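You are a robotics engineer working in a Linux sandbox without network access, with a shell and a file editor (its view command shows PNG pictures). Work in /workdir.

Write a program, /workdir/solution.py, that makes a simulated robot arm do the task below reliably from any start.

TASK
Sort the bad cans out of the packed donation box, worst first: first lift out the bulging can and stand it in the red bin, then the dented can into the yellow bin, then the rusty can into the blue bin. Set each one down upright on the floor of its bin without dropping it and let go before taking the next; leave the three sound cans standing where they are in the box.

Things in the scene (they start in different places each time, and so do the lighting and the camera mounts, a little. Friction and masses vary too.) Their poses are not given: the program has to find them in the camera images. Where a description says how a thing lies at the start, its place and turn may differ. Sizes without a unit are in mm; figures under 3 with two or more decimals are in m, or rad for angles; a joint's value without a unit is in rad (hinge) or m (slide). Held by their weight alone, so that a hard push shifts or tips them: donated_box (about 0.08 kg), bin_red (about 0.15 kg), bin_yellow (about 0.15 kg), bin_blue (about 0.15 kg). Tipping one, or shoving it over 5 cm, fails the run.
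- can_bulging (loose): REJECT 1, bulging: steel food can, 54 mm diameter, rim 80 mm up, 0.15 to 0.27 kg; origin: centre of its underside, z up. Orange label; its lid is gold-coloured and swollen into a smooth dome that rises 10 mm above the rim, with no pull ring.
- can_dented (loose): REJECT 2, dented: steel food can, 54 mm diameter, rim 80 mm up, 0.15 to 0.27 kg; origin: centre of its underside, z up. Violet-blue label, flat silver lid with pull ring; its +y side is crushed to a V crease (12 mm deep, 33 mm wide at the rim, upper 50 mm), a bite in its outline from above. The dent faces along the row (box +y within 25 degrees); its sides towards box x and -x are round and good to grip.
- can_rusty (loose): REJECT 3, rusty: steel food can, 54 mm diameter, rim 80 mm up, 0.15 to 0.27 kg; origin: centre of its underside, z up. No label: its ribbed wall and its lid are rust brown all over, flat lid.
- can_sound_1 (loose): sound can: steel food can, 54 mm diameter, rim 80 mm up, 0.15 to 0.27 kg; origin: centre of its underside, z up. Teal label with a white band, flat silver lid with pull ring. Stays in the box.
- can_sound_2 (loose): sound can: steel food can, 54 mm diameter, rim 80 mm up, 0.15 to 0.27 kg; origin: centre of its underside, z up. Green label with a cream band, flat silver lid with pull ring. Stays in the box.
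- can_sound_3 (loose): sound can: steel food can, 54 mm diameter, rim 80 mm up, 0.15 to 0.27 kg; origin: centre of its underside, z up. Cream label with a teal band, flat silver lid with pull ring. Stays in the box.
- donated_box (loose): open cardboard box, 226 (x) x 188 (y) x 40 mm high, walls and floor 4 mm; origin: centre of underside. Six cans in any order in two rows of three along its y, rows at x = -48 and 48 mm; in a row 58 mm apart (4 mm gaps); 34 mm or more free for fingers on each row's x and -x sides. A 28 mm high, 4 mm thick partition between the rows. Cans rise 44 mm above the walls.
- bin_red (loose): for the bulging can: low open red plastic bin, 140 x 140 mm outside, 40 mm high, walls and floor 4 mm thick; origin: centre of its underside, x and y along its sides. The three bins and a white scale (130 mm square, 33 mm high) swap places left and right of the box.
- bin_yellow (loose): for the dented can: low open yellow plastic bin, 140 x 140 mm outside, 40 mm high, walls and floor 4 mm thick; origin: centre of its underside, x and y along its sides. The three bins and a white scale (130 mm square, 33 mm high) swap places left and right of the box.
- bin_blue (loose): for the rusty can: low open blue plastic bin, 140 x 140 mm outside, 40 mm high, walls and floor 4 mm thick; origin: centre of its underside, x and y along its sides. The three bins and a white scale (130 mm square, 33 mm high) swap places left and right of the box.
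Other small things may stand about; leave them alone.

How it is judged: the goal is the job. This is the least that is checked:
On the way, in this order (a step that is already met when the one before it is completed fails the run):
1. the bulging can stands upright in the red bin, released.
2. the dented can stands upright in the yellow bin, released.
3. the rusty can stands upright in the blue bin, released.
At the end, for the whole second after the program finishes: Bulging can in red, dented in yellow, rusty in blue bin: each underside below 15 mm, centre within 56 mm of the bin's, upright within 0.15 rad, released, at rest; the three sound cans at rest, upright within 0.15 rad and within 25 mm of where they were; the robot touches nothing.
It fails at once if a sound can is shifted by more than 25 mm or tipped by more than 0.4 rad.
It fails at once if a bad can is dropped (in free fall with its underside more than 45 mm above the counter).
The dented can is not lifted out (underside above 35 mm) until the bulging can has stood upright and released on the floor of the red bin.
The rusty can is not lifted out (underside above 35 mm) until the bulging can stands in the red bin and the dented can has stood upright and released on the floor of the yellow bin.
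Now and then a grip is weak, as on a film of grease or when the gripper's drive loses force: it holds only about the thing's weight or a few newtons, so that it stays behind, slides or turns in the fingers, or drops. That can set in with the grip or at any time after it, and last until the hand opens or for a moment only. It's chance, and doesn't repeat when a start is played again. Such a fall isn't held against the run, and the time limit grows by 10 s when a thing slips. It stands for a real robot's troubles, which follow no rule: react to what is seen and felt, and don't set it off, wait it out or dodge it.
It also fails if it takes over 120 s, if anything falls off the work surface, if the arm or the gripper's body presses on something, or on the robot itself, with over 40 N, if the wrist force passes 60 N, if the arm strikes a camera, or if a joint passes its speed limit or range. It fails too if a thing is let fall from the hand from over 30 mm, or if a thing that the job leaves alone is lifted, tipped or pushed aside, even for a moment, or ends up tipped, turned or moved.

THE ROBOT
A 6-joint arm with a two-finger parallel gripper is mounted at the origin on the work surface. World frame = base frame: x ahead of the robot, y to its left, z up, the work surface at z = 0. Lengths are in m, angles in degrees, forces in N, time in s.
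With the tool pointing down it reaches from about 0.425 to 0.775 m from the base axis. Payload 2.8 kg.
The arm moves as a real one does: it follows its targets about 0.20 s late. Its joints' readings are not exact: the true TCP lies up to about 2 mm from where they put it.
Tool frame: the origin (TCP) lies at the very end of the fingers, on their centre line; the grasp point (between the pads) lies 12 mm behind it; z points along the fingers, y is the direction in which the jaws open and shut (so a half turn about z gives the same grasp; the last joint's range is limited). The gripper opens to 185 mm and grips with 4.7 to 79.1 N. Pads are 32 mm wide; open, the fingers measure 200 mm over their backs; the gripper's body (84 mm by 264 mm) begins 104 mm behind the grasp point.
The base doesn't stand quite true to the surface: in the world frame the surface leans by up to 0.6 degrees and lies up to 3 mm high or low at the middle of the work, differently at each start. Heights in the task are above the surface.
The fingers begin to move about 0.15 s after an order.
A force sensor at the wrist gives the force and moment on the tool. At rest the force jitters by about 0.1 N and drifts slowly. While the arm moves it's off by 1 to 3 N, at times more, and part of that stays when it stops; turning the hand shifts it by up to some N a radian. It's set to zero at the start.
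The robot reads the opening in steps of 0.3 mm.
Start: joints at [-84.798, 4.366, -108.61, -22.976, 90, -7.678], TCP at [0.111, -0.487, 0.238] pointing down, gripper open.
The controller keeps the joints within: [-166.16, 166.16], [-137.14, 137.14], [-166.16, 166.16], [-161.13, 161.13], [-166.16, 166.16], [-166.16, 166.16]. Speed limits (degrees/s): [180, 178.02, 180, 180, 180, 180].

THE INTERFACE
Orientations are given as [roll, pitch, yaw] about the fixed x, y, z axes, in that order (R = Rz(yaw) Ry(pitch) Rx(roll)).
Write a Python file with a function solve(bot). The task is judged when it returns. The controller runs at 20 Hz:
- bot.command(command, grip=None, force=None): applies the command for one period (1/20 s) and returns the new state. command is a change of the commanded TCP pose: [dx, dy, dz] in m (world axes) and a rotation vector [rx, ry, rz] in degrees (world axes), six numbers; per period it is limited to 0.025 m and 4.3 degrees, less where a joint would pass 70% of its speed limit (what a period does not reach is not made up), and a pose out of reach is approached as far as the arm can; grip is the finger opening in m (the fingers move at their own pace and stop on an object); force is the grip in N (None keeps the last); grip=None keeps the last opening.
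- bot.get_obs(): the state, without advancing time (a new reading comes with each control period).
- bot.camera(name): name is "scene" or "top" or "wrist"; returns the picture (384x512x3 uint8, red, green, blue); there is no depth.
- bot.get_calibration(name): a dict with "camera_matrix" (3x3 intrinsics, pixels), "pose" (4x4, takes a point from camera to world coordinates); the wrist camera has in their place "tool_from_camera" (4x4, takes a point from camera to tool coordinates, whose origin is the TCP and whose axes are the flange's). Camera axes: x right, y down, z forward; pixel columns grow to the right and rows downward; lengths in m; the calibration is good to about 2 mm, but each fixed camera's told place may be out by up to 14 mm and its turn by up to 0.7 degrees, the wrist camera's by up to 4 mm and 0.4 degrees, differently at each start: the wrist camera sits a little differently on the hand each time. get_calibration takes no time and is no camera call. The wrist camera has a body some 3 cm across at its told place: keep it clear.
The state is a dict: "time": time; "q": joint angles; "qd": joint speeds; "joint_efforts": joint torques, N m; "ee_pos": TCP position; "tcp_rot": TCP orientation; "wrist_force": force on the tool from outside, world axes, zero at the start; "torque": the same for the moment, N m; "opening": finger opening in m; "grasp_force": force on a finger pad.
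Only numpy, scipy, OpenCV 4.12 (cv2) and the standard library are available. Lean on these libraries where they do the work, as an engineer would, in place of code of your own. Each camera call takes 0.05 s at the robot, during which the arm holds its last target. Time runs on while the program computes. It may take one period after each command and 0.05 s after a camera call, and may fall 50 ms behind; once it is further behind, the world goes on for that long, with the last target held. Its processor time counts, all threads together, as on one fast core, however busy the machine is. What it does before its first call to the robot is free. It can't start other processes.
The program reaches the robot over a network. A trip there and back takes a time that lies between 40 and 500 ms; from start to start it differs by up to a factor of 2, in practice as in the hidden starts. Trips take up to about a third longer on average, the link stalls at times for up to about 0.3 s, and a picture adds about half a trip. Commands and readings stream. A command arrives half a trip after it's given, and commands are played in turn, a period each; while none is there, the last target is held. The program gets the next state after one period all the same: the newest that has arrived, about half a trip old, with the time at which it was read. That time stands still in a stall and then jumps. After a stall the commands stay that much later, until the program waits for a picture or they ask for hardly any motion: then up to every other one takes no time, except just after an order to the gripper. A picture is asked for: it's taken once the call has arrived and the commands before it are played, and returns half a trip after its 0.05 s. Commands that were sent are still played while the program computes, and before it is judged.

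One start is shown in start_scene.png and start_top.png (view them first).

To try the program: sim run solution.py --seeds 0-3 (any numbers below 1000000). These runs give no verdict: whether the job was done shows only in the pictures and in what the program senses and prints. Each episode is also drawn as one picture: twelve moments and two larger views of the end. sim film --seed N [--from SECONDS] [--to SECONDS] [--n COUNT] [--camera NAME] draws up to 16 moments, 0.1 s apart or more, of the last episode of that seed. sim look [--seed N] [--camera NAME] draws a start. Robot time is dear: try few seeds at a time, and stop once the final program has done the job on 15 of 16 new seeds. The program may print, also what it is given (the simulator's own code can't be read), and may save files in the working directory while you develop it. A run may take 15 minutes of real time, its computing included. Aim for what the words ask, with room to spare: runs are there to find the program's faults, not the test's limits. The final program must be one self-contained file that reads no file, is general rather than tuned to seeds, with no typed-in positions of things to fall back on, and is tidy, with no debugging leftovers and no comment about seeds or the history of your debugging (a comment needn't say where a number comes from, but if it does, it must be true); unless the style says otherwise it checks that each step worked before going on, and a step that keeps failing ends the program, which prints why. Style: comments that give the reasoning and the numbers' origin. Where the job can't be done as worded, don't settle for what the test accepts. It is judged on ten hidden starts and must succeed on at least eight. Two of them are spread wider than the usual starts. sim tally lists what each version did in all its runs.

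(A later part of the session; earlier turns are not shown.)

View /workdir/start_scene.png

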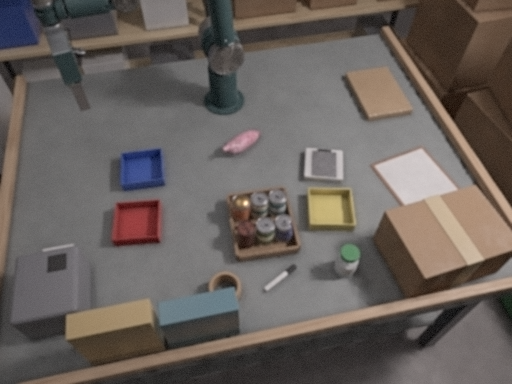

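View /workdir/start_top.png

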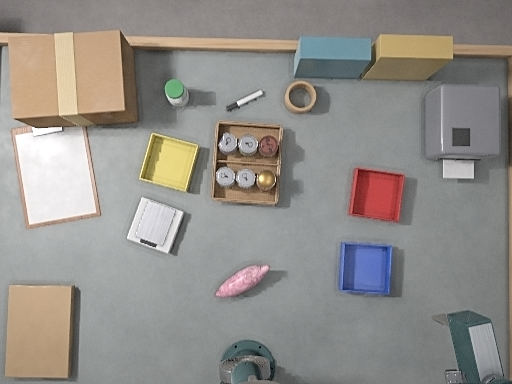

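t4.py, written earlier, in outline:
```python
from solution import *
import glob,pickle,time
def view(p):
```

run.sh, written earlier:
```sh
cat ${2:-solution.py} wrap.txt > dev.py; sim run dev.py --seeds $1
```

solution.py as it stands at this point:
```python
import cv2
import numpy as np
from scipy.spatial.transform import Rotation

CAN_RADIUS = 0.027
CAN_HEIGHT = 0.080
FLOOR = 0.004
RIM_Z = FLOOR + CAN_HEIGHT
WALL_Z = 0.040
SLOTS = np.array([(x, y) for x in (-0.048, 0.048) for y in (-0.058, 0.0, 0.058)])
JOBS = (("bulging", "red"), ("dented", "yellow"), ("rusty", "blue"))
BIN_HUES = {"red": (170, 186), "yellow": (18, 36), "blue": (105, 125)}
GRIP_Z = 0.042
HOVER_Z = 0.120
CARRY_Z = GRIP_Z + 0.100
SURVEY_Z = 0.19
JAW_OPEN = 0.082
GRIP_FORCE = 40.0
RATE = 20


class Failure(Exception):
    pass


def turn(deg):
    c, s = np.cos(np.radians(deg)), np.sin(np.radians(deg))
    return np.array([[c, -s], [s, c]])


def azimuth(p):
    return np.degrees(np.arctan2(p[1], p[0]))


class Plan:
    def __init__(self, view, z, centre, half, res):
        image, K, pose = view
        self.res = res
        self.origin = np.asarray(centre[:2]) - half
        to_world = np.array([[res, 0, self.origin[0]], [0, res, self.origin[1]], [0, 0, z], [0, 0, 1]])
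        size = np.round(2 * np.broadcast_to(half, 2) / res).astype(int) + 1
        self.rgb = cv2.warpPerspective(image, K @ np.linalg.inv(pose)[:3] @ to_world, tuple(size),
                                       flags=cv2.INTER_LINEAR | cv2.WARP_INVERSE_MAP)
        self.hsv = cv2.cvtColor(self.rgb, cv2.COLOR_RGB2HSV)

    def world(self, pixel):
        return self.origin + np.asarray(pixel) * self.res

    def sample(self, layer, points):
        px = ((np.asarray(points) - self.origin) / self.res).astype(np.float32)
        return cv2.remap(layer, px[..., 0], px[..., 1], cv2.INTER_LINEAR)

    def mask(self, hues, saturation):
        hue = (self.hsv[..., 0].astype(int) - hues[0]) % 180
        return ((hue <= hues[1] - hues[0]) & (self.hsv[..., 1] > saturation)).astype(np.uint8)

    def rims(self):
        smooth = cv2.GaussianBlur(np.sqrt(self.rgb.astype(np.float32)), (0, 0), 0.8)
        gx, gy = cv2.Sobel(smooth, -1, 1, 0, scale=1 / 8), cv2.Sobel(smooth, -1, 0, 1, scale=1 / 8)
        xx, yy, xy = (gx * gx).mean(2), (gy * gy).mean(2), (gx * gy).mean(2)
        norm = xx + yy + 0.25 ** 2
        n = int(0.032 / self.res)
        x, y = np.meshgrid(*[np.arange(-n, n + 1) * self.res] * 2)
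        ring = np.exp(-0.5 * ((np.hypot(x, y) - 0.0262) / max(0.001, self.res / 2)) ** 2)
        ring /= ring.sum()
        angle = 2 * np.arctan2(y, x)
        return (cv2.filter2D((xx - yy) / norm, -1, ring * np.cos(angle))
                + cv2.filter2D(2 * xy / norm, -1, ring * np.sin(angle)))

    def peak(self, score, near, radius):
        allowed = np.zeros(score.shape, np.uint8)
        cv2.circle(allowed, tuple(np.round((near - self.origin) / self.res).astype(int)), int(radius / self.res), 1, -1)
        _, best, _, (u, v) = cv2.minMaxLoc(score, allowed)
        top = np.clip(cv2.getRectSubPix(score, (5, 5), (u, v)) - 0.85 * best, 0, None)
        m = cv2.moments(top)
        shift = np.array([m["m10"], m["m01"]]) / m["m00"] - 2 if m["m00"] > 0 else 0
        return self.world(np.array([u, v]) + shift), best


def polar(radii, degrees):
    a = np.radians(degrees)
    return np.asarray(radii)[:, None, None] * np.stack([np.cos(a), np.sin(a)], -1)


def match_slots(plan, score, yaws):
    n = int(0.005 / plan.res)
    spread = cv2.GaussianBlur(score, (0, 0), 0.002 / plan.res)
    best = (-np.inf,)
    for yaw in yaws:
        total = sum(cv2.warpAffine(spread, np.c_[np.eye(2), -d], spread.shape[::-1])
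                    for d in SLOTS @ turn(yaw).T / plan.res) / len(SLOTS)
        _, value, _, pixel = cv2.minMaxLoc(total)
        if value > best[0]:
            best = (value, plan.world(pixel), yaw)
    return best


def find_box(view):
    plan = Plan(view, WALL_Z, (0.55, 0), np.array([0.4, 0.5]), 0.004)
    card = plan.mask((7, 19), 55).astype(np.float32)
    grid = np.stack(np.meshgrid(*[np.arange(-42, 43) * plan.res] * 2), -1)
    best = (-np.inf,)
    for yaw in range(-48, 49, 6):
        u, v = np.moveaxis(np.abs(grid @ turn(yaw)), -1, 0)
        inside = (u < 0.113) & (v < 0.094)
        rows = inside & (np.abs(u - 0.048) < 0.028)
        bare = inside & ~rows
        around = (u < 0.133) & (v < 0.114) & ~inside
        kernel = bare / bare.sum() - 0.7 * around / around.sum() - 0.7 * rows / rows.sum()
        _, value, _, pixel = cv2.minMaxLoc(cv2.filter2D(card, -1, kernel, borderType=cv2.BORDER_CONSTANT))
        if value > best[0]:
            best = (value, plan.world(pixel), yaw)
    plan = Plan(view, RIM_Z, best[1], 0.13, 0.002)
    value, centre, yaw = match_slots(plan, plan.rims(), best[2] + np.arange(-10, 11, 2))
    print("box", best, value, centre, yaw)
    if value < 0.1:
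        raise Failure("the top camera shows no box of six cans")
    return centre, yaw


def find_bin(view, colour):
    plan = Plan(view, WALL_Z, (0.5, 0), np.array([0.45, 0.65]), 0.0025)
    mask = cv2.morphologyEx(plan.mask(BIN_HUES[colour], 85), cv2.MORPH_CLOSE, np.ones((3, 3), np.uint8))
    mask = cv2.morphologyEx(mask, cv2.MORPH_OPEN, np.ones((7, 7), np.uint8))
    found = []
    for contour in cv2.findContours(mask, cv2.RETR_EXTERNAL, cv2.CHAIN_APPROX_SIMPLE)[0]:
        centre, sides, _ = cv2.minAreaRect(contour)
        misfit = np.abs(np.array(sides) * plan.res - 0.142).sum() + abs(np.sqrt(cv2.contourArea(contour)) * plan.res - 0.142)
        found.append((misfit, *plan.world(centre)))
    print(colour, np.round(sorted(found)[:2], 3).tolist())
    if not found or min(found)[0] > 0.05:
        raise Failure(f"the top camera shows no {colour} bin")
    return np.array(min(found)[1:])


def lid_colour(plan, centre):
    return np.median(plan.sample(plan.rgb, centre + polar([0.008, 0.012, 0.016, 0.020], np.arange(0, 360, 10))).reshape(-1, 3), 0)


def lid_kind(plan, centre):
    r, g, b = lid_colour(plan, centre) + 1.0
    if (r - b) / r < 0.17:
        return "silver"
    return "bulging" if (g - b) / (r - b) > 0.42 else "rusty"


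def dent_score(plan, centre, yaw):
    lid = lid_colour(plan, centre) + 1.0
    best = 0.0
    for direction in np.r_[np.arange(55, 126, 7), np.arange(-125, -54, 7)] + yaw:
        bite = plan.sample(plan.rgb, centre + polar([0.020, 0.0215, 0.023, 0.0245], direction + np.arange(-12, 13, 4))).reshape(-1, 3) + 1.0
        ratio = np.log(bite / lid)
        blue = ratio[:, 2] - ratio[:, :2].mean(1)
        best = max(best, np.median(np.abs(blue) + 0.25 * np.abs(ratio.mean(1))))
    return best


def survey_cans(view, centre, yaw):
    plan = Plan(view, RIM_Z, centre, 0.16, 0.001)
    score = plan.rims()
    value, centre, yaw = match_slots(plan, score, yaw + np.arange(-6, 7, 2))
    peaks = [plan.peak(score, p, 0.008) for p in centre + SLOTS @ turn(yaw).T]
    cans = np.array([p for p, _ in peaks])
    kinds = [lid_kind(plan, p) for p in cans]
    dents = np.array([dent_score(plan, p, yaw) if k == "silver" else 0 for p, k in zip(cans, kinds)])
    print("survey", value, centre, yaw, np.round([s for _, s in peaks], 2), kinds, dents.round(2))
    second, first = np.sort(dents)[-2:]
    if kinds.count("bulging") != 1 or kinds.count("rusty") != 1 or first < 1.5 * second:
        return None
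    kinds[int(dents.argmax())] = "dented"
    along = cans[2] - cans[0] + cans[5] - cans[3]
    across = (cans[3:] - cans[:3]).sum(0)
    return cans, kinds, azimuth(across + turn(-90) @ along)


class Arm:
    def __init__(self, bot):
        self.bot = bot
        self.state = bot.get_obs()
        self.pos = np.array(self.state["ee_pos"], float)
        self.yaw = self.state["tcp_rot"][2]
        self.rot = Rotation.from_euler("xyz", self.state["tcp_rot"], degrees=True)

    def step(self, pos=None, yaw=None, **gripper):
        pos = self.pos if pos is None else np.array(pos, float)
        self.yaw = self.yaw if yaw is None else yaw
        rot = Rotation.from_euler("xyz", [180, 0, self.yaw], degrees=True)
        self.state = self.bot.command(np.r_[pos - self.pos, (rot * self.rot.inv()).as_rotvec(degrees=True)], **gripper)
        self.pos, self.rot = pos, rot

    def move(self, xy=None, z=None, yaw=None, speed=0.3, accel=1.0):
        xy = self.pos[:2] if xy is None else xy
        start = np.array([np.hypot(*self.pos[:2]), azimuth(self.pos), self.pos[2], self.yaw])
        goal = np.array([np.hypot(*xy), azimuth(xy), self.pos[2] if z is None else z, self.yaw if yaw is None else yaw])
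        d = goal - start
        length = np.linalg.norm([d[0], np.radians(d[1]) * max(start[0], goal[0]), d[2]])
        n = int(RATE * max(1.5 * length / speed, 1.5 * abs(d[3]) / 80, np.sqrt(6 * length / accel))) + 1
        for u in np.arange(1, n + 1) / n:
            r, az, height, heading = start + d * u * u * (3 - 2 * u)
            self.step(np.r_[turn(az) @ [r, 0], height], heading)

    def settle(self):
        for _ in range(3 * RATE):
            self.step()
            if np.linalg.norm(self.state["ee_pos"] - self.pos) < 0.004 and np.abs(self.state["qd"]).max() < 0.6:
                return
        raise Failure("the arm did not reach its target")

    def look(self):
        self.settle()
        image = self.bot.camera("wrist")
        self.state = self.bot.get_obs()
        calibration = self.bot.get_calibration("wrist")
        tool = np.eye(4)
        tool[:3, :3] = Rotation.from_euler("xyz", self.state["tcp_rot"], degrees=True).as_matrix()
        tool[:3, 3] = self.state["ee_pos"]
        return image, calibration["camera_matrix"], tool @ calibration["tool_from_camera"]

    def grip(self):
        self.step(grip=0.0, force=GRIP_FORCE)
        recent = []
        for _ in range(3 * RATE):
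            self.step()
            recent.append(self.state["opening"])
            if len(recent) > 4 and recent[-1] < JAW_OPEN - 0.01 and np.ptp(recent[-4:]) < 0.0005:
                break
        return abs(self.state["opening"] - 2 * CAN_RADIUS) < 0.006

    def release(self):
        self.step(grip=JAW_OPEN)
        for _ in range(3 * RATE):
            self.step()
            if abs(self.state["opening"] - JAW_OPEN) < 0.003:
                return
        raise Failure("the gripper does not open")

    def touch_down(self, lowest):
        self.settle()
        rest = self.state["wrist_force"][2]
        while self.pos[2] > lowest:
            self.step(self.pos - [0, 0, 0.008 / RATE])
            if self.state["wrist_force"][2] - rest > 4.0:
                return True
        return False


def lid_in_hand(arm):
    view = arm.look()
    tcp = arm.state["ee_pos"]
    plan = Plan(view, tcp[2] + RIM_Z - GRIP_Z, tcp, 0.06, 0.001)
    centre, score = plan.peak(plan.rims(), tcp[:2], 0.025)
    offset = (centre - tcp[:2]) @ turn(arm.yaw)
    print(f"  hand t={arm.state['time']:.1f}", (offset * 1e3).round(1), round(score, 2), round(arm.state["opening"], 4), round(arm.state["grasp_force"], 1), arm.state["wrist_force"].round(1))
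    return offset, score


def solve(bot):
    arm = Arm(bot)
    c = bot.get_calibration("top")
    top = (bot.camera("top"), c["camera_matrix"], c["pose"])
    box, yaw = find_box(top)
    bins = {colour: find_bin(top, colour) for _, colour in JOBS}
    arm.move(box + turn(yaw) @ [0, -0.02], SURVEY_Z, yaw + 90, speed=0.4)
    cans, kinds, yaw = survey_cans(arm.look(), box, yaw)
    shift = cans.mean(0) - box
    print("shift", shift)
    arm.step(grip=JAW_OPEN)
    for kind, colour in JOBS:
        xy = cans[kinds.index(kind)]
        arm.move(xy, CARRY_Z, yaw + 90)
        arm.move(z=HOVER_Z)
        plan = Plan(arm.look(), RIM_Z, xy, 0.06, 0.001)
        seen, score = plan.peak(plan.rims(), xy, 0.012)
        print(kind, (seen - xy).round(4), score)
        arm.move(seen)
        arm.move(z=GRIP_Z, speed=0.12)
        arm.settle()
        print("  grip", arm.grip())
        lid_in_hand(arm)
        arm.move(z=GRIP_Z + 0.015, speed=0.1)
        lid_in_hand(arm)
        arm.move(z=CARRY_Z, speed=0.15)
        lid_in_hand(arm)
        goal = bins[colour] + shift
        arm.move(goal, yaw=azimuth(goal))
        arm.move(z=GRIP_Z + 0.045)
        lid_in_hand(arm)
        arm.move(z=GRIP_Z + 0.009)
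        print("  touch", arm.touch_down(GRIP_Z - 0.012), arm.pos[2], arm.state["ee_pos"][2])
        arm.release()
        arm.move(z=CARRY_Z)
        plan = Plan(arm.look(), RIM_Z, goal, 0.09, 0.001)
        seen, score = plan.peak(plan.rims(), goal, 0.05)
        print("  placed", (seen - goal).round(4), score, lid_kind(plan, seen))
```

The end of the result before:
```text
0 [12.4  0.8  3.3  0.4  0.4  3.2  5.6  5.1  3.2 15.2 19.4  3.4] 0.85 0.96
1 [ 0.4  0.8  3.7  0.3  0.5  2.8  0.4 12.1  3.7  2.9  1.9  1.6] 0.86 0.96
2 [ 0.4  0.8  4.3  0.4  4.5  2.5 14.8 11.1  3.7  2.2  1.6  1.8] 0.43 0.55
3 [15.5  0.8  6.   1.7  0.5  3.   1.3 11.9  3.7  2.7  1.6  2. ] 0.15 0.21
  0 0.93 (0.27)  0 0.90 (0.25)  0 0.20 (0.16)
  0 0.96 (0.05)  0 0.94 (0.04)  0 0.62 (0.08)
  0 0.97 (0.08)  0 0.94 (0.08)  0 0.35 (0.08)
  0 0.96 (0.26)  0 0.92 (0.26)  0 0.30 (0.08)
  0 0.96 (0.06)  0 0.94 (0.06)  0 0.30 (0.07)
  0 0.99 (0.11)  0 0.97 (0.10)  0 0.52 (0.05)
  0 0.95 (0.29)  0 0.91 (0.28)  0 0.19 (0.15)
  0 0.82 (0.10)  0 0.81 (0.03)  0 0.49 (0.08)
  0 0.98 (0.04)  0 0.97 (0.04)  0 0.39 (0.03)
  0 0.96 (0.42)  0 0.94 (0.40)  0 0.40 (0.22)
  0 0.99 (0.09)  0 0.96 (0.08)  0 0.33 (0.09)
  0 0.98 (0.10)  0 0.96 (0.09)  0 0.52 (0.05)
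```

```bash
cd /workdir; cat > t6.py <<'E'
from t4 import *
def rims(self,blur,floor,rs,w):
        smooth = cv2.GaussianBlur(np.sqrt(self.rgb.astype(np.float32)), (0, 0), blur)
        gx, gy = cv2.Sobel(smooth, -1, 1, 0, scale=1 / 8), cv2.Sobel(smooth, -1, 0, 1, scale=1 / 8)
        xx, yy, xy = (gx * gx).mean(2), (gy * gy).mean(2), (gx * gy).mean(2)
        norm = xx + yy + floor ** 2
        n = int(0.032 / self.res)
        x, y = np.meshgrid(*[np.arange(-n, n + 1) * self.res] * 2)
        ring = sum(np.exp(-0.5 * ((np.hypot(x, y) - r) / w) ** 2) for r in rs)
        ring /= ring.sum()
        angle = 2 * np.arctan2(y, x)
        return (cv2.filter2D((xx - yy) / norm, -1, ring * np.cos(angle))+ cv2.filter2D(2 * xy / norm, -1, ring * np.sin(angle)))
D=[pickle.load(open(f,'rb'))[1] for f in sorted(glob.glob('d/r_*'))[:4]]
for blur in (.6,1.,1.5):
 for floor in (.1,.25,.5):
  for rs,w in (((.0262,),.001),((.024,.027),.001),((.0235,.0275),.001),((.0255,),.0025)):
   E=[];S=[];Y=[]
   for pics in D:
    R=[]
    for j in range(3):
      r=[]
      for k in range(5):
        p=pics[2+6*j+k];tcp=p[3]['ee_pos'];z=RIM_Z if k in(0,5) else tcp[2]+RIM_Z-GRIP_Z
        pl=Plan(view(p),z,tcp,.06,.001)
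        c,s=pl.peak(rims(pl,blur,floor,rs,w),tcp[:2],.02);r.append(((c-tcp[:2])@turn(p[3]['tcp_rot'][2]))*1e3);S.append(s)
      r=np.array(r)[1:];E.append(np.abs(r-np.median(r,0)).max());R+=list(r[:,1])
    Y.append(np.std(R))
   print(blur,floor,rs,'%.1f %.1f'%(np.mean(E),np.max(E)),np.round(Y,1),np.min(S).round(2),np.mean(S).round(2))
E
python3 t6.py
```

```text
0.6 0.1 (0.0262,) 2.2 4.3 [1.4 0.8 1.5 0.8] 0.44 0.59
0.6 0.1 (0.024, 0.027) 3.4 15.1 [1.4 1.  2.  2. ] 0.41 0.55
0.6 0.1 (0.0235, 0.0275) 3.4 15.1 [1.6 0.9 2.1 1.9] 0.39 0.53
0.6 0.1 (0.0255,) 3.0 14.2 [1.2 0.7 1.7 1.6] 0.38 0.51
0.6 0.25 (0.0262,) 2.0 4.2 [1.3 0.7 1.5 1.1] 0.38 0.5
0.6 0.25 (0.024, 0.027) 2.3 7.3 [1.2 0.7 1.3 2.4] 0.34 0.46
0.6 0.25 (0.0235, 0.0275) 2.4 5.7 [1.4 1.  1.5 2. ] 0.31 0.44
0.6 0.25 (0.0255,) 2.1 6.3 [1.1 0.6 1.  1.9] 0.31 0.42
0.6 0.5 (0.0262,) 1.8 3.7 [0.8 0.8 1.5 2.2] 0.29 0.38
0.6 0.5 (0.024, 0.027) 2.0 5.0 [1.1 0.7 2.  2.4] 0.24 0.34
0.6 0.5 (0.0235, 0.0275) 2.2 5.9 [1.6 1.2 1.3 2.3] 0.22 0.32
0.6 0.5 (0.0255,) 1.9 5.1 [0.9 0.5 2.  2.2] 0.22 0.31
1.0 0.1 (0.0262,) 5.4 13.1 [1.9 1.1 1.8 1.1] 0.42 0.6
1.0 0.1 (0.024, 0.027) 5.7 16.8 [1.8 1.2 2.8 2.3] 0.39 0.56
1.0 0.1 (0.0235, 0.0275) 4.5 16.9 [1.9 1.2 2.  2. ] 0.37 0.55
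1.0 0.1 (0.0255,) 5.2 16.6 [1.6 0.8 2.7 2.1] 0.37 0.52
1.0 0.25 (0.0262,) 3.7 13.1 [1.4 0.9 2.5 1.8] 0.33 0.49
1.0 0.25 (0.024, 0.027) 5.8 15.2 [1.7 0.9 2.9 2.4] 0.3 0.45
1.0 0.25 (0.0235, 0.0275) 4.2 15.4 [1.9 1.2 2.  2.1] 0.28 0.43
1.0 0.25 (0.0255,) 5.6 15.7 [1.5 0.8 2.7 2.1] 0.27 0.41
1.0 0.5 (0.0262,) 6.2 17.9 [1.4 0.9 4.4 2.3] 0.23 0.35
1.0 0.5 (0.024, 0.027) 5.7 19.7 [2.  1.1 2.6 2.5] 0.21 0.31
1.0 0.5 (0.0235, 0.0275) 5.0 20.3 [2.  1.2 1.7 2.3] 0.19 0.29
1.0 0.5 (0.0255,) 6.0 26.7 [1.7 0.8 2.5 2.1] 0.18 0.28
1.5 0.1 (0.0262,) 7.2 13.6 [2.3 1.7 3.2 2.5] 0.42 0.59
1.5 0.1 (0.024, 0.027) 7.6 17.7 [2.2 1.9 3.3 2.5] 0.38 0.56
1.5 0.1 (0.0235, 0.0275) 7.0 17.0 [3.1 2.2 3.  2.3] 0.36 0.54
1.5 0.1 (0.0255,) 7.3 18.1 [1.8 1.5 3.1 2.5] 0.36 0.52
1.5 0.25 (0.0262,) 8.1 25.8 [1.5 2.  4.6 2.4] 0.3 0.45
1.5 0.25 (0.024, 0.027) 8.3 26.3 [2.1 1.7 3.  2.5] 0.27 0.41
1.5 0.25 (0.0235, 0.0275) 8.3 27.5 [2.9 2.3 2.9 2.4] 0.27 0.4
1.5 0.25 (0.0255,) 8.0 26.5 [2.  1.6 2.9 2.3] 0.25 0.38
1.5 0.5 (0.0262,) 9.0 25.5 [1.7 1.7 4.4 2.4] 0.2 0.3
1.5 0.5 (0.024, 0.027) 10.5 26.4 [1.9 2.4 4.6 2.6] 0.17 0.26
1.5 0.5 (0.0235, 0.0275) 9.1 27.2 [2.2 1.8 4.8 2.3] 0.17 0.25
1.5 0.5 (0.0255,) 8.9 26.2 [1.9 1.7 4.7 2.3] 0.16 0.24
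```

```bash
cd /workdir; python3 - <<'E'
s=open('solution.py').read()
s=s.replace('(0, 0), 0.8)\n        gx','(0, 0), 0.6)\n        gx').replace('0.25 ** 2','0.4 ** 2').replace("GRIP_Z = 0.042\nHOVER_Z = 0.120","GRIP_Z = 0.045\nCHECK_Z = 0.080").replace("GRIP_FORCE = 40.0","GRIP_FORCE = 25.0")
s=s.replace('''class Failure(Exception):
    pass
''','''class Failure(Exception):
    pass


class Setback(Exception):
    pass
''')
s=s.replace('''def dent_score(plan, centre, yaw):
    lid = lid_colour(plan, centre) + 1.0
    best = 0.0
    for direction in np.r_[np.arange(55, 126, 7), np.arange(-125, -54, 7)] + yaw:''','''def find_dent(plan, centre, directions):
    lid = lid_colour(plan, centre) + 1.0
    best = (0.0, 0.0)
    for direction in directions:''').replace("best = max(best, np.median(np.abs(blue) + 0.25 * np.abs(ratio.mean(1))))","best = max(best, (np.median(np.abs(blue) + 0.25 * np.abs(ratio.mean(1))), direction))")
s=s.replace("dent_score(plan, p, yaw) if","find_dent(plan, p, yaw + np.r_[55:126:7, -125:-54:7])[0] if")
s=s[:s.index('class Arm:')]+'''
def find_standing(view, kind, near, radius, others):
    plan = Plan(view, RIM_Z, near, radius + 0.035, 0.001)
    score = plan.rims()
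    for _ in range(10):
        centre, value = plan.peak(score, near, radius)
        if value < 0.22:
            break
        cv2.circle(score, tuple(np.round((centre - plan.origin) / plan.res).astype(int)), 20, 0, -1)
        seen = lid_kind(plan, centre)
        print("    cand", (centre - near).round(4), round(value, 2), seen)
        if min(np.linalg.norm(others - centre, axis=1)) < 0.03:
            continue
        if seen == kind:
            return centre, None
        if seen == "silver" and kind == "dented":
            return centre, find_dent(plan, centre, np.arange(0, 360, 8))[1]
    return None


def free_heading(centre, dent, others, preferred):
    fingers = np.array([(x, y) for x in (-0.016, 0, 0.016) for y in (-0.045, 0.045)])
    for yaw in preferred + np.array(sorted(range(-90, 90, 10), key=abs)):
        gap = np.linalg.norm((centre + fingers @ turn(yaw).T)[:, None] - others, axis=2).min() - CAN_RADIUS
        if gap > 0.010 and (dent is None or abs(np.sin(np.radians(dent - yaw))) < np.sin(np.radians(40))):
            return yaw
    raise Failure("there is no room for the fingers beside the can")


def lid_texture(image, calibration, slide):
    view = (image, calibration["camera_matrix"], calibration["tool_from_camera"])
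    plan = Plan(view, GRIP_Z - RIM_Z + slide, (0, 0), 0.03, 0.0006)
    grey = np.log(cv2.cvtColor(plan.rgb, cv2.COLOR_RGB2GRAY).astype(np.float32) + 10)
    fine = np.tanh((cv2.GaussianBlur(grey, (0, 0), 0.8) - cv2.GaussianBlur(grey, (0, 0), 3)) / 0.05)
    fine = fine[np.hypot(*np.mgrid[-50:51, -50:51]) * plan.res < 0.024]
    fine -= fine.mean()
    return fine / (np.linalg.norm(fine) + 1e-6)


class Arm:
    def __init__(self, bot):
        self.bot = bot
        self.state = bot.get_obs()
        self.pos = np.array(self.state["ee_pos"], float)
        self.yaw = self.state["tcp_rot"][2]
        self.rot = Rotation.from_euler("xyz", self.state["tcp_rot"], degrees=True)
        self.wrist = bot.get_calibration("wrist")
        self.gripped = None

    def step(self, pos=None, yaw=None, **gripper):
        pos = self.pos if pos is None else np.array(pos, float)
        self.yaw = self.yaw if yaw is None else yaw
        rot = Rotation.from_euler("xyz", [180, 0, self.yaw], degrees=True)
        self.state = self.bot.command(np.r_[pos - self.pos, (rot * self.rot.inv()).as_rotvec(degrees=True)], **gripper)
        self.pos, self.rot = pos, rot
        if self.gripped is not None and self.state["opening"] < 2 * CAN_RADIUS - 0.008:
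            self.gripped = None
            raise Setback("the can has left the fingers")

    def move(self, xy=None, z=None, yaw=None, speed=0.3, guarded=False):
        xy = self.pos[:2] if xy is None else xy
        start = np.array([np.hypot(*self.pos[:2]), azimuth(self.pos), self.pos[2], self.yaw])
        goal = np.array([np.hypot(*xy), azimuth(xy), self.pos[2] if z is None else z, self.yaw if yaw is None else yaw])
        d = goal - start
        length = np.linalg.norm([d[0], np.radians(d[1]) * max(start[0], goal[0]), d[2]])
        n = int(RATE * max(1.5 * length / speed, 1.5 * abs(d[3]) / 80, np.sqrt(6 * length / 1.0))) + 1
        rest = self.state["wrist_force"][2]
        for u in np.arange(1, n + 1) / n:
            r, az, height, heading = start + d * u * u * (3 - 2 * u)
            self.step(np.r_[turn(az) @ [r, 0], height], heading)
            if guarded and self.state["wrist_force"][2] - rest > 10:
                self.step(np.r_[self.pos[:2], min(self.state["ee_pos"][2], self.pos[2] + 0.024)])
                raise Setback("the hand met something on its way down")

    def settle(self):
        for _ in range(3 * RATE):
            self.step()
            if np.linalg.norm(self.state["ee_pos"] - self.pos) < 0.004 and np.abs(self.state["qd"]).max() < 0.6:
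                return
        raise Failure("the arm did not reach its target")

    def look(self):
        self.settle()
        image = self.bot.camera("wrist")
        self.state = self.bot.get_obs()
        tool = np.eye(4)
        tool[:3, :3] = Rotation.from_euler("xyz", self.state["tcp_rot"], degrees=True).as_matrix()
        tool[:3, 3] = self.state["ee_pos"]
        return image, self.wrist["camera_matrix"], tool @ self.wrist["tool_from_camera"]

    def grip(self):
        self.step(grip=0.0, force=GRIP_FORCE)
        recent = []
        for _ in range(3 * RATE):
            self.step()
            recent.append(self.state["opening"])
            if len(recent) > 4 and recent[-1] < JAW_OPEN - 0.01 and np.ptp(recent[-4:]) < 0.0005:
                break
        if abs(self.state["opening"] - 2 * CAN_RADIUS) > 0.006:
            raise Setback("the fingers did not close on a can")
        self.gripped = lid_texture(self.look()[0], self.wrist, 0)

    def slide(self):
        image = self.look()[0]
        slides = np.arange(0, 0.040, 0.001)
        match = [self.gripped @ lid_texture(image, self.wrist, s) for s in slides]
        print(f"    hand t={self.state['time']:.1f} slide {slides[np.argmax(match)]:.3f} m {max(match):.2f} m0 {match[0]:.2f} F {self.state['grasp_force']:.1f} {self.state['wrist_force'][2]:.1f}")
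        return slides[np.argmax(match)] if max(match) > 0.3 else None

    def release(self):
        self.gripped = None
        self.step(grip=JAW_OPEN)
        for _ in range(3 * RATE):
            self.step()
            if abs(self.state["opening"] - JAW_OPEN) < 0.003:
                return
        raise Failure("the gripper does not open")

    def set_down(self, slide, lowest):
        start = CHECK_Z if slide is None else GRIP_Z + slide + 0.009
        if start < self.pos[2]:
            self.move(z=start, speed=0.10, guarded=True)
            self.settle()
        rest = self.state["wrist_force"][2]
        while self.pos[2] > lowest and self.state["wrist_force"][2] - rest < 3.5:
            self.step(self.pos - [0, 0, 0.008 / RATE])
        print("    touch", self.pos[2].round(4), self.state["ee_pos"][2].round(4))
        self.release()


def pick_up(arm, centre):
    arm.move(centre)
    arm.move(z=GRIP_Z, speed=0.12, guarded=True)
    arm.settle()
    arm.grip()
    for height in (GRIP_Z + 0.015, CARRY_Z):
        arm.move(z=height, speed=0.13)
        slide = arm.slide()
        if slide is None or slide > 0.0025 or arm.state["grasp_force"] < 0.4 * GRIP_FORCE:
            arm.set_down(slide, GRIP_Z - 0.002)
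            raise Setback("the grip is weak, so the can was put back")


def put_down(arm, goal):
    az = azimuth(goal)
    freedom = 20 if np.hypot(*goal) > 0.6 else 130
    yaw = np.clip(arm.yaw, az - freedom, az + freedom)
    arm.move(goal, yaw=np.clip(yaw, arm.yaw - 60, arm.yaw + 60))
    arm.move(z=CHECK_Z, yaw=yaw, speed=0.06, guarded=True)
    arm.set_down(arm.slide(), 0.015)


def search(arm, kind, near, others):
    arm.move(z=SURVEY_Z)
    for yaw in (arm.yaw, azimuth(near)):
        arm.move(near - turn(yaw) @ [0.02, 0], yaw=yaw)
        found = find_standing(arm.look(), kind, near, 0.13, others)
        if found:
            return found
    raise Failure(f"the {kind} can is not standing anywhere near where it was last held")


def sort_can(arm, kind, centre, yaw, goal, others):
    heading = yaw
    for _ in range(5):
        try:
            arm.move(centre, CARRY_Z, heading)
            found = find_standing(arm.look(), kind, centre, 0.015, others)
            if not found:
                raise Setback("the can is not where it was seen")
            pick_up(arm, found[0])
            put_down(arm, goal)
            arm.move(z=CARRY_Z)
            found = find_standing(arm.look(), kind, goal, 0.030, others)
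            if found:
                return found[0]
            raise Setback("the can is not standing in the middle of its bin")
        except Setback as why:
            print(f"SETBACK {kind} can: {why} t={arm.state['time']:.1f}")
            near = arm.state["ee_pos"][:2].copy()
            arm.release()
            centre, dent = search(arm, kind, near, others)
            if np.linalg.norm(centre - goal) < 0.030:
                return centre
            heading = free_heading(centre, dent, others, yaw)
    raise Failure(f"the {kind} can is not in its bin after five tries")


def sort_box(bot):
    arm = Arm(bot)
    c = bot.get_calibration("top")
    top = (bot.camera("top"), c["camera_matrix"], c["pose"])
    box, yaw = find_box(top)
    bins = {colour: find_bin(top, colour) for _, colour in JOBS}
    for offset in (-0.02, 0.02, -0.05):
        arm.move(box + turn(yaw) @ [0, offset], SURVEY_Z, yaw + 90, speed=0.4)
        survey = survey_cans(arm.look(), box, yaw)
        if survey:
            break
    else:
        raise Failure("the three bad cans cannot be told from the others")
    cans, kinds, yaw = survey
    shift = cans.mean(0) - box
    arm.step(grip=JAW_OPEN)
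    for kind, colour in JOBS:
        i = kinds.index(kind)
        cans[i] = sort_can(arm, kind, cans[i], yaw + 90, bins[colour] + shift, np.delete(cans, i, 0))
        print(f"the {kind} can stands in the {colour} bin")


def solve(bot):
    try:
        sort_box(bot)
    except Failure as why:
        print(f"stopped: {why}")
'''
s=s.replace('''    print(colour, np.round(sorted(found)[:2], 3).tolist())\n''','')
open('solution.py','w').write(s)
E
bash run.sh 4-11
```

```text
seed 4: ran (54.94 s, 0.12 s of it while the program computed)
  peaks (forces smoothed over 0.04 s; joint_speed as a share of its limit): {'wrist_N': 18.49, 'joint_speed': 0.3}
  printed:
    d/r_027dbb3f.pkl
    box (0.606367290019989, array([ 0.638, -0.044]), 0) 0.4708733856678009 [ 0.636 -0.044] -2
    survey 0.39052215218544006 [ 0.645 -0.05 ] 0 [0.51 0.53 0.54 0.41 0.43 0.58] ['silver', 'silver', 'silver', 'rusty', 'bulging', 'silver'] [0.06 0.09 0.34 0.   0.   0.09]
        cand [ 0.0012 -0.0005] 0.37 bulging
        hand t=9.2 slide 0.000 m 0.96 m0 0.96 F 25.0 -1.8
        hand t=10.8 slide 0.000 m 0.92 m0 0.92 F 25.0 -2.1
        hand t=15.9 slide 0.000 m 0.71 m0 0.71 F 25.0 -1.9
        touch 0.0456 0.0489
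        cand [ 0.0012 -0.0029] 0.35 bulging
    the bulging can stands in the red bin
        cand [-0.0004  0.0002] 0.39 silver
        hand t=26.9 slide 0.000 m 0.99 m0 0.99 F 25.0 -2.6
        hand t=28.5 slide 0.000 m 0.96 m0 0.96 F 25.0 -2.5
        hand t=32.5 slide 0.000 m 0.90 m0 0.90 F 25.0 -2.5
        touch 0.0436 0.0471
        cand [ 0.0012 -0.0018] 0.46 silver
    the dented can stands in the yellow bin
        cand [ 0.0003 -0.0004] 0.5 rusty
        hand t=42.8 slide 0.000 m 0.99 m0 0.99 F 25.0 -2.4
        hand t=44.4 slide 0.000 m 0.97 m0 0.97 F 25.0 -2.6
        hand t=49.3 slide 0.000 m 0.90 m0 0.90 F 25.0 -2.3
        touch 0.0436 0.0469
        cand [ 0.0017 -0.0002] 0.66 rusty
    the rusty can stands in the blue bin
seed 5: ran (56.75 s, 0.12 s of it while the program computed)
  peaks (forces smoothed over 0.04 s; joint_speed as a share of its limit): {'wrist_N': 21.94, 'joint_speed': 0.39}
  printed:
    d/r_028351fb.pkl
    box (0.5729876756668091, array([0.542, 0.084]), 0) 0.4208146631717682 [0.542 0.086] 4
    survey 0.37114134430885315 [0.545 0.09 ] 4 [0.47 0.51 0.53 0.41 0.48 0.54] ['bulging', 'silver', 'silver', 'silver', 'rusty', 'silver'] [0.   0.1  0.07 0.49 0.   0.05]
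        cand [-0.0008 -0.0014] 0.46 bulging
        hand t=10.0 slide 0.000 m 0.98 m0 0.98 F 25.0 -2.4
        hand t=11.8 slide 0.000 m 0.96 m0 0.96 F 25.0 -2.4
        hand t=15.7 slide 0.000 m 0.38 m0 0.38 F 25.0 -2.3
        touch 0.0444 0.0482
        cand [ 0.0014 -0.0014] 0.47 bulging
    the bulging can stands in the red bin
        cand [-0.      0.0005] 0.43 silver
        hand t=26.4 slide 0.000 m 0.97 m0 0.97 F 25.0 -2.2
        hand t=28.2 slide 0.000 m 0.95 m0 0.95 F 25.0 -2.3
        hand t=32.6 slide 0.000 m 0.89 m0 0.89 F 25.0 -1.9
        touch 0.0388 0.043
        cand [ 0.0028 -0.0004] 0.47 silver
    the dented can stands in the yellow bin
        cand [ 0.0005 -0.0001] 0.55 rusty
        hand t=45.0 slide 0.000 m 0.98 m0 0.98 F 25.0 -2.3
        hand t=46.8 slide 0.000 m 0.96 m0 0.96 F 25.0 -2.3
        hand t=50.9 slide 0.000 m 0.84 m0 0.84 F 25.0 -2.3
        touch 0.044 0.0475
        cand [0.0022 0.0009] 0.6 rusty
    the rusty can stands in the blue bin
seed 6: ran (68.26 s, 0.18 s of it while the program computed)
  peaks (forces smoothed over 0.04 s; joint_speed as a share of its limit): {'wrist_N': 16.97, 'joint_speed': 0.37}
  printed:
    d/r_02b5f099.pkl
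    box (0.6342136263847351, array([0.466, 0.064]), 18) 0.48758673667907715 [0.468 0.062] 18
    survey 0.4133531153202057 [0.472 0.065] 18 [0.4  0.6  0.53 0.57 0.57 0.52] ['rusty', 'silver', 'bulging', 'silver', 'silver', 'silver'] [0.   0.02 0.   0.04 0.05 0.46]
        cand [ 0.0033 -0.0031] 0.48 bulging
        hand t=10.4 slide 0.016 m 0.89 m0 0.08 F 6.8 -0.7
        touch 0.0428 0.0465
    SETBACK bulging can: the grip is weak, so the can was put back t=13.2
        cand [ 0.0201 -0.0548] 0.64 silver
        cand [0.0936 0.0305] 0.51 silver
        cand [0.0004 0.0014] 0.48 bulging
        cand [-0.0001 -0.0007] 0.49 bulging
        hand t=21.2 slide 0.000 m 0.95 m0 0.95 F 25.0 -1.7
        hand t=23.0 slide 0.000 m 0.94 m0 0.94 F 25.0 -1.7
        hand t=27.7 slide 0.000 m 0.79 m0 0.79 F 25.0 -1.4
        touch 0.0412 0.0445
        cand [ 0.0019 -0.0009] 0.41 bulging
    the bulging can stands in the red bin
        cand [ 0.0018 -0.0034] 0.45 silver
        hand t=39.5 slide 0.001 m 0.75 m0 0.70 F 25.0 -2.0
        hand t=41.3 slide 0.001 m 0.75 m0 0.69 F 25.0 -2.1
        hand t=45.0 slide 0.001 m 0.75 m0 0.69 F 25.0 -1.7
        touch 0.045 0.0483
        cand [ 0.0023 -0.0001] 0.46 silver
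    the dented can stands in the yellow bin
        cand [-0.0002 -0.0005] 0.44 rusty
        hand t=55.9 slide 0.000 m 0.99 m0 0.99 F 25.0 -1.8
        hand t=57.8 slide 0.000 m 0.97 m0 0.97 F 25.0 -2.0
        hand t=62.2 slide 0.000 m 0.54 m0 0.54 F 25.0 -2.0
        touch 0.0416 0.0453
        cand [0.0034 0.0007] 0.52 rusty
    the rusty can stands in the blue bin
seed 7: ran (53.35 s, 0.17 s of it while the program computed)
  peaks (forces smoothed over 0.04 s; joint_speed as a share of its limit): {'wrist_N': 14.99, 'joint_speed': 0.36}
  printed:
    d/r_025c24b8.pkl
    box (0.6652097702026367, array([0.47 , 0.084]), 6) 0.46079954504966736 [0.47  0.082] 4
    survey 0.37641406059265137 [0.467 0.084] 4 [0.56 0.4  0.51 0.44 0.35 0.55] ['silver', 'bulging', 'silver', 'rusty', 'silver', 'silver'] [0.07 0.   0.11 0.   0.57 0.09]
        cand [-0.0012 -0.0001] 0.43 bulging
        hand t=9.4 slide 0.000 m 0.98 m0 0.98 F 25.0 -2.5
        hand t=11.1 slide 0.000 m 0.95 m0 0.95 F 25.0 -2.3
        hand t=15.4 slide 0.000 m 0.89 m0 0.89 F 25.0 -2.2
        touch 0.04 0.0431
        cand [ 0.0002 -0.0007] 0.44 bulging
    the bulging can stands in the red bin
        cand [-0.0002  0.0001] 0.37 silver
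        hand t=26.5 slide 0.000 m 0.88 m0 0.88 F 25.0 -2.3
        hand t=28.2 slide 0.000 m 0.88 m0 0.88 F 25.0 -2.2
        hand t=31.9 slide 0.000 m 0.60 m0 0.60 F 25.0 -2.3
        touch 0.0452 0.0484
        cand [-0.      0.0005] 0.46 silver
    the dented can stands in the yellow bin
        cand [-0.0001 -0.0005] 0.46 rusty
        hand t=42.1 slide 0.000 m 0.99 m0 0.99 F 25.0 -1.9
        hand t=43.9 slide 0.000 m 0.98 m0 0.98 F 25.0 -1.9
        hand t=47.8 slide 0.000 m 0.95 m0 0.95 F 25.0 -1.9
        touch 0.0444 0.0477
        cand [ 0.0005 -0.001 ] 0.62 rusty
    the rusty can stands in the blue bin
seed 8: ran (54.74 s, 0.19 s of it while the program computed)
  peaks (forces smoothed over 0.04 s; joint_speed as a share of its limit): {'wrist_N': 15.01, 'joint_speed': 0.24}
  printed:
    d/r_02a80829.pkl
    box (0.5934749245643616, array([0.578, 0.088]), 12) 0.3204531669616699 [0.578 0.086] 12
    survey 0.39697110652923584 [0.578 0.094] 12 [0.58 0.55 0.53 0.46 0.4  0.61] ['silver', 'rusty', 'bulging', 'silver', 'silver', 'silver'] [0.05 0.   0.   0.08 0.91 0.06]
        cand [-0.0009 -0.0004] 0.45 bulging
        hand t=9.9 slide 0.000 m 0.97 m0 0.97 F 25.0 -1.6
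        hand t=11.6 slide 0.000 m 0.95 m0 0.95 F 25.0 -1.7
        hand t=14.9 slide 0.000 m 0.94 m0 0.94 F 25.0 -1.8
        touch 0.0432 0.0463
        cand [ 0.0012 -0.0026] 0.45 bulging
    the bulging can stands in the red bin
        cand [-0.     -0.0006] 0.37 silver
        hand t=25.5 slide 0.000 m 0.88 m0 0.88 F 25.0 -2.1
        hand t=27.3 slide 0.000 m 0.90 m0 0.90 F 25.0 -2.0
        hand t=32.1 slide 0.000 m 0.81 m0 0.81 F 25.0 -2.0
        touch 0.044 0.0472
        cand [-0.0001 -0.0018] 0.49 silver
    the dented can stands in the yellow bin
        cand [-0.     -0.0002] 0.6 rusty
        hand t=42.8 slide 0.000 m 0.98 m0 0.98 F 25.0 -1.5
        hand t=44.5 slide 0.000 m 0.96 m0 0.96 F 25.0 -1.8
        hand t=49.0 slide 0.000 m 0.38 m0 0.38 F 25.0 -1.5
        touch 0.0424 0.0459
        cand [ 0.0028 -0.0002] 0.5 rusty
    the rusty can stands in the blue bin
seed 9: ran (53.56 s, 0.07 s of it while the program computed)
  peaks (forces smoothed over 0.04 s; joint_speed as a share of its limit): {'wrist_N': 16.49, 'joint_speed': 0.31}
  printed:
    d/r_02988088.pkl
    box (0.5431497693061829, array([0.618, 0.048]), 18) 0.33460840582847595 [0.612 0.048] 20
    survey 0.35354387760162354 [0.601 0.045] 20 [0.4  0.49 0.3  0.5  0.47 0.51] ['silver', 'bulging', 'rusty', 'silver', 'silver', 'silver'] [0.27 0.   0.   0.04 0.04 0.05]
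        cand [ 0.0002 -0.0001] 0.42 bulging
        hand t=9.8 slide 0.000 m 0.97 m0 0.97 F 25.0 -2.4
        hand t=11.5 slide 0.000 m 0.95 m0 0.95 F 25.0 -2.4
        hand t=15.5 slide 0.000 m 0.70 m0 0.70 F 25.0 -2.4
        touch 0.0444 0.0479
        cand [ 0.0026 -0.0034] 0.39 bulging
    the bulging can stands in the red bin
        cand [-0.0004  0.0001] 0.39 silver
        hand t=25.9 slide 0.000 m 0.98 m0 0.98 F 25.0 -2.4
        hand t=27.6 slide 0.000 m 0.96 m0 0.96 F 25.0 -2.3
        hand t=31.3 slide 0.000 m 0.55 m0 0.55 F 25.0 -2.3
        touch 0.0424 0.0462
        cand [ 0.0037 -0.0021] 0.37 silver
    the dented can stands in the yellow bin
        cand [-0.0003 -0.0014] 0.42 rusty
        hand t=42.4 slide 0.000 m 0.97 m0 0.97 F 25.0 -2.5
        hand t=44.1 slide 0.000 m 0.96 m0 0.96 F 25.0 -2.6
        hand t=47.8 slide 0.000 m 0.86 m0 0.86 F 25.0 -2.3
        touch 0.0428 0.0461
        cand [0.0029 0.0009] 0.55 rusty
    the rusty can stands in the blue bin
seed 10: ran (57.54 s, 0.12 s of it while the program computed)
  peaks (forces smoothed over 0.04 s; joint_speed as a share of its limit): {'wrist_N': 19.75, 'joint_speed': 0.31}
  printed:
    d/r_02ba59cb.pkl
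    box (0.6444229483604431, array([0.65 , 0.048]), 0) 0.41294074058532715 [0.65  0.048] -2
    survey 0.37310990691185 [0.648 0.042] -2 [0.42 0.42 0.58 0.49 0.46 0.56] ['silver', 'bulging', 'silver', 'silver', 'rusty', 'silver'] [0.47 0.   0.08 0.08 0.   0.08]
        cand [-0.0015  0.0005] 0.48 bulging
        hand t=9.8 slide 0.000 m 0.96 m0 0.96 F 25.0 -1.8
        hand t=11.5 slide 0.000 m 0.85 m0 0.85 F 25.0 -1.9
        hand t=16.2 slide 0.000 m 0.80 m0 0.80 F 25.0 -1.8
        touch 0.0432 0.0467
        cand [-0.0007 -0.0022] 0.39 bulging
    the bulging can stands in the red bin
        cand [-0.001  -0.0005] 0.43 silver
        hand t=27.1 slide 0.000 m 0.99 m0 0.99 F 25.0 -2.0
        hand t=28.8 slide 0.000 m 0.97 m0 0.97 F 25.0 -2.1
        hand t=32.5 slide 0.000 m 0.27 m0 0.27 F 25.0 -2.0
        touch 0.0404 0.0449
        cand [0.0056 0.0013] 0.38 silver
    the dented can stands in the yellow bin
        cand [0.0004 0.0005] 0.43 rusty
        hand t=45.8 slide 0.000 m 0.98 m0 0.98 F 25.0 -2.0
        hand t=47.4 slide 0.000 m 0.95 m0 0.95 F 25.0 -2.0
        hand t=52.2 slide 0.000 m 0.86 m0 0.86 F 25.0 -1.5
        touch 0.046 0.0495
        cand [-0.0011 -0.    ] 0.65 rusty
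    the rusty can stands in the blue bin
seed 11: ran (55.48 s, 0.12 s of it while the program computed)
  peaks (forces smoothed over 0.04 s; joint_speed as a share of its limit): {'wrist_N': 13.65, 'joint_speed': 0.45}
  printed:
    d/r_026dcee8.pkl
    box (0.5651607513427734, array([ 0.582, -0.004]), 0) 0.34934839606285095 [ 0.58  -0.002] 2
    survey 0.37825632095336914 [ 0.602 -0.005] 2 [0.43 0.44 0.54 0.5  0.52 0.52] ['rusty', 'bulging', 'silver', 'silver', 'silver', 'silver'] [0.   0.   0.11 0.05 0.08 0.43]
        cand [-0.0017  0.0004] 0.49 bulging
        hand t=9.8 slide 0.000 m 0.97 m0 0.97 F 25.0 -1.5
        hand t=11.5 slide 0.000 m 0.93 m0 0.93 F 25.0 -1.6
        hand t=15.7 slide 0.000 m 0.31 m0 0.31 F 25.0 -1.3
        touch 0.0432 0.0471
        cand [ 0.0009 -0.002 ] 0.59 bulging
    the bulging can stands in the red bin
        cand [ 0.0004 -0.0004] 0.39 silver
        hand t=26.9 slide 0.000 m 0.99 m0 0.99 F 25.0 -2.0
        hand t=28.6 slide 0.000 m 0.95 m0 0.95 F 25.0 -1.9
        hand t=32.1 slide 0.000 m 0.47 m0 0.47 F 25.0 -1.7
        touch 0.0408 0.0448
        cand [ 0.0032 -0.0005] 0.46 silver
    the dented can stands in the yellow bin
        cand [-0.0007 -0.0007] 0.57 rusty
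        hand t=43.5 slide 0.000 m 0.98 m0 0.98 F 25.0 -2.2
        hand t=45.2 slide 0.000 m 0.95 m0 0.95 F 25.0 -2.3
        hand t=49.4 slide 0.000 m 0.91 m0 0.91 F 25.0 -2.0
        touch 0.0428 0.0463
        cand [ 0.0028 -0.002 ] 0.71 rusty
    the rusty can stands in the blue bin
seed 4 drawn, picture: /workdir/pics/film_31_4.png
seed 5 drawn, picture: /workdir/pics/film_31_5.png
seed 6 drawn, picture: /workdir/pics/film_31_6.png
seed 7 drawn, picture: /workdir/pics/film_31_7.png
seed 8 drawn, picture: /workdir/pics/film_31_8.png
seed 9 drawn, picture: /workdir/pics/film_31_9.png
seed 10 drawn, picture: /workdir/pics/film_31_10.png
seed 11 drawn, picture: /workdir/pics/film_31_11.png
8 run
```

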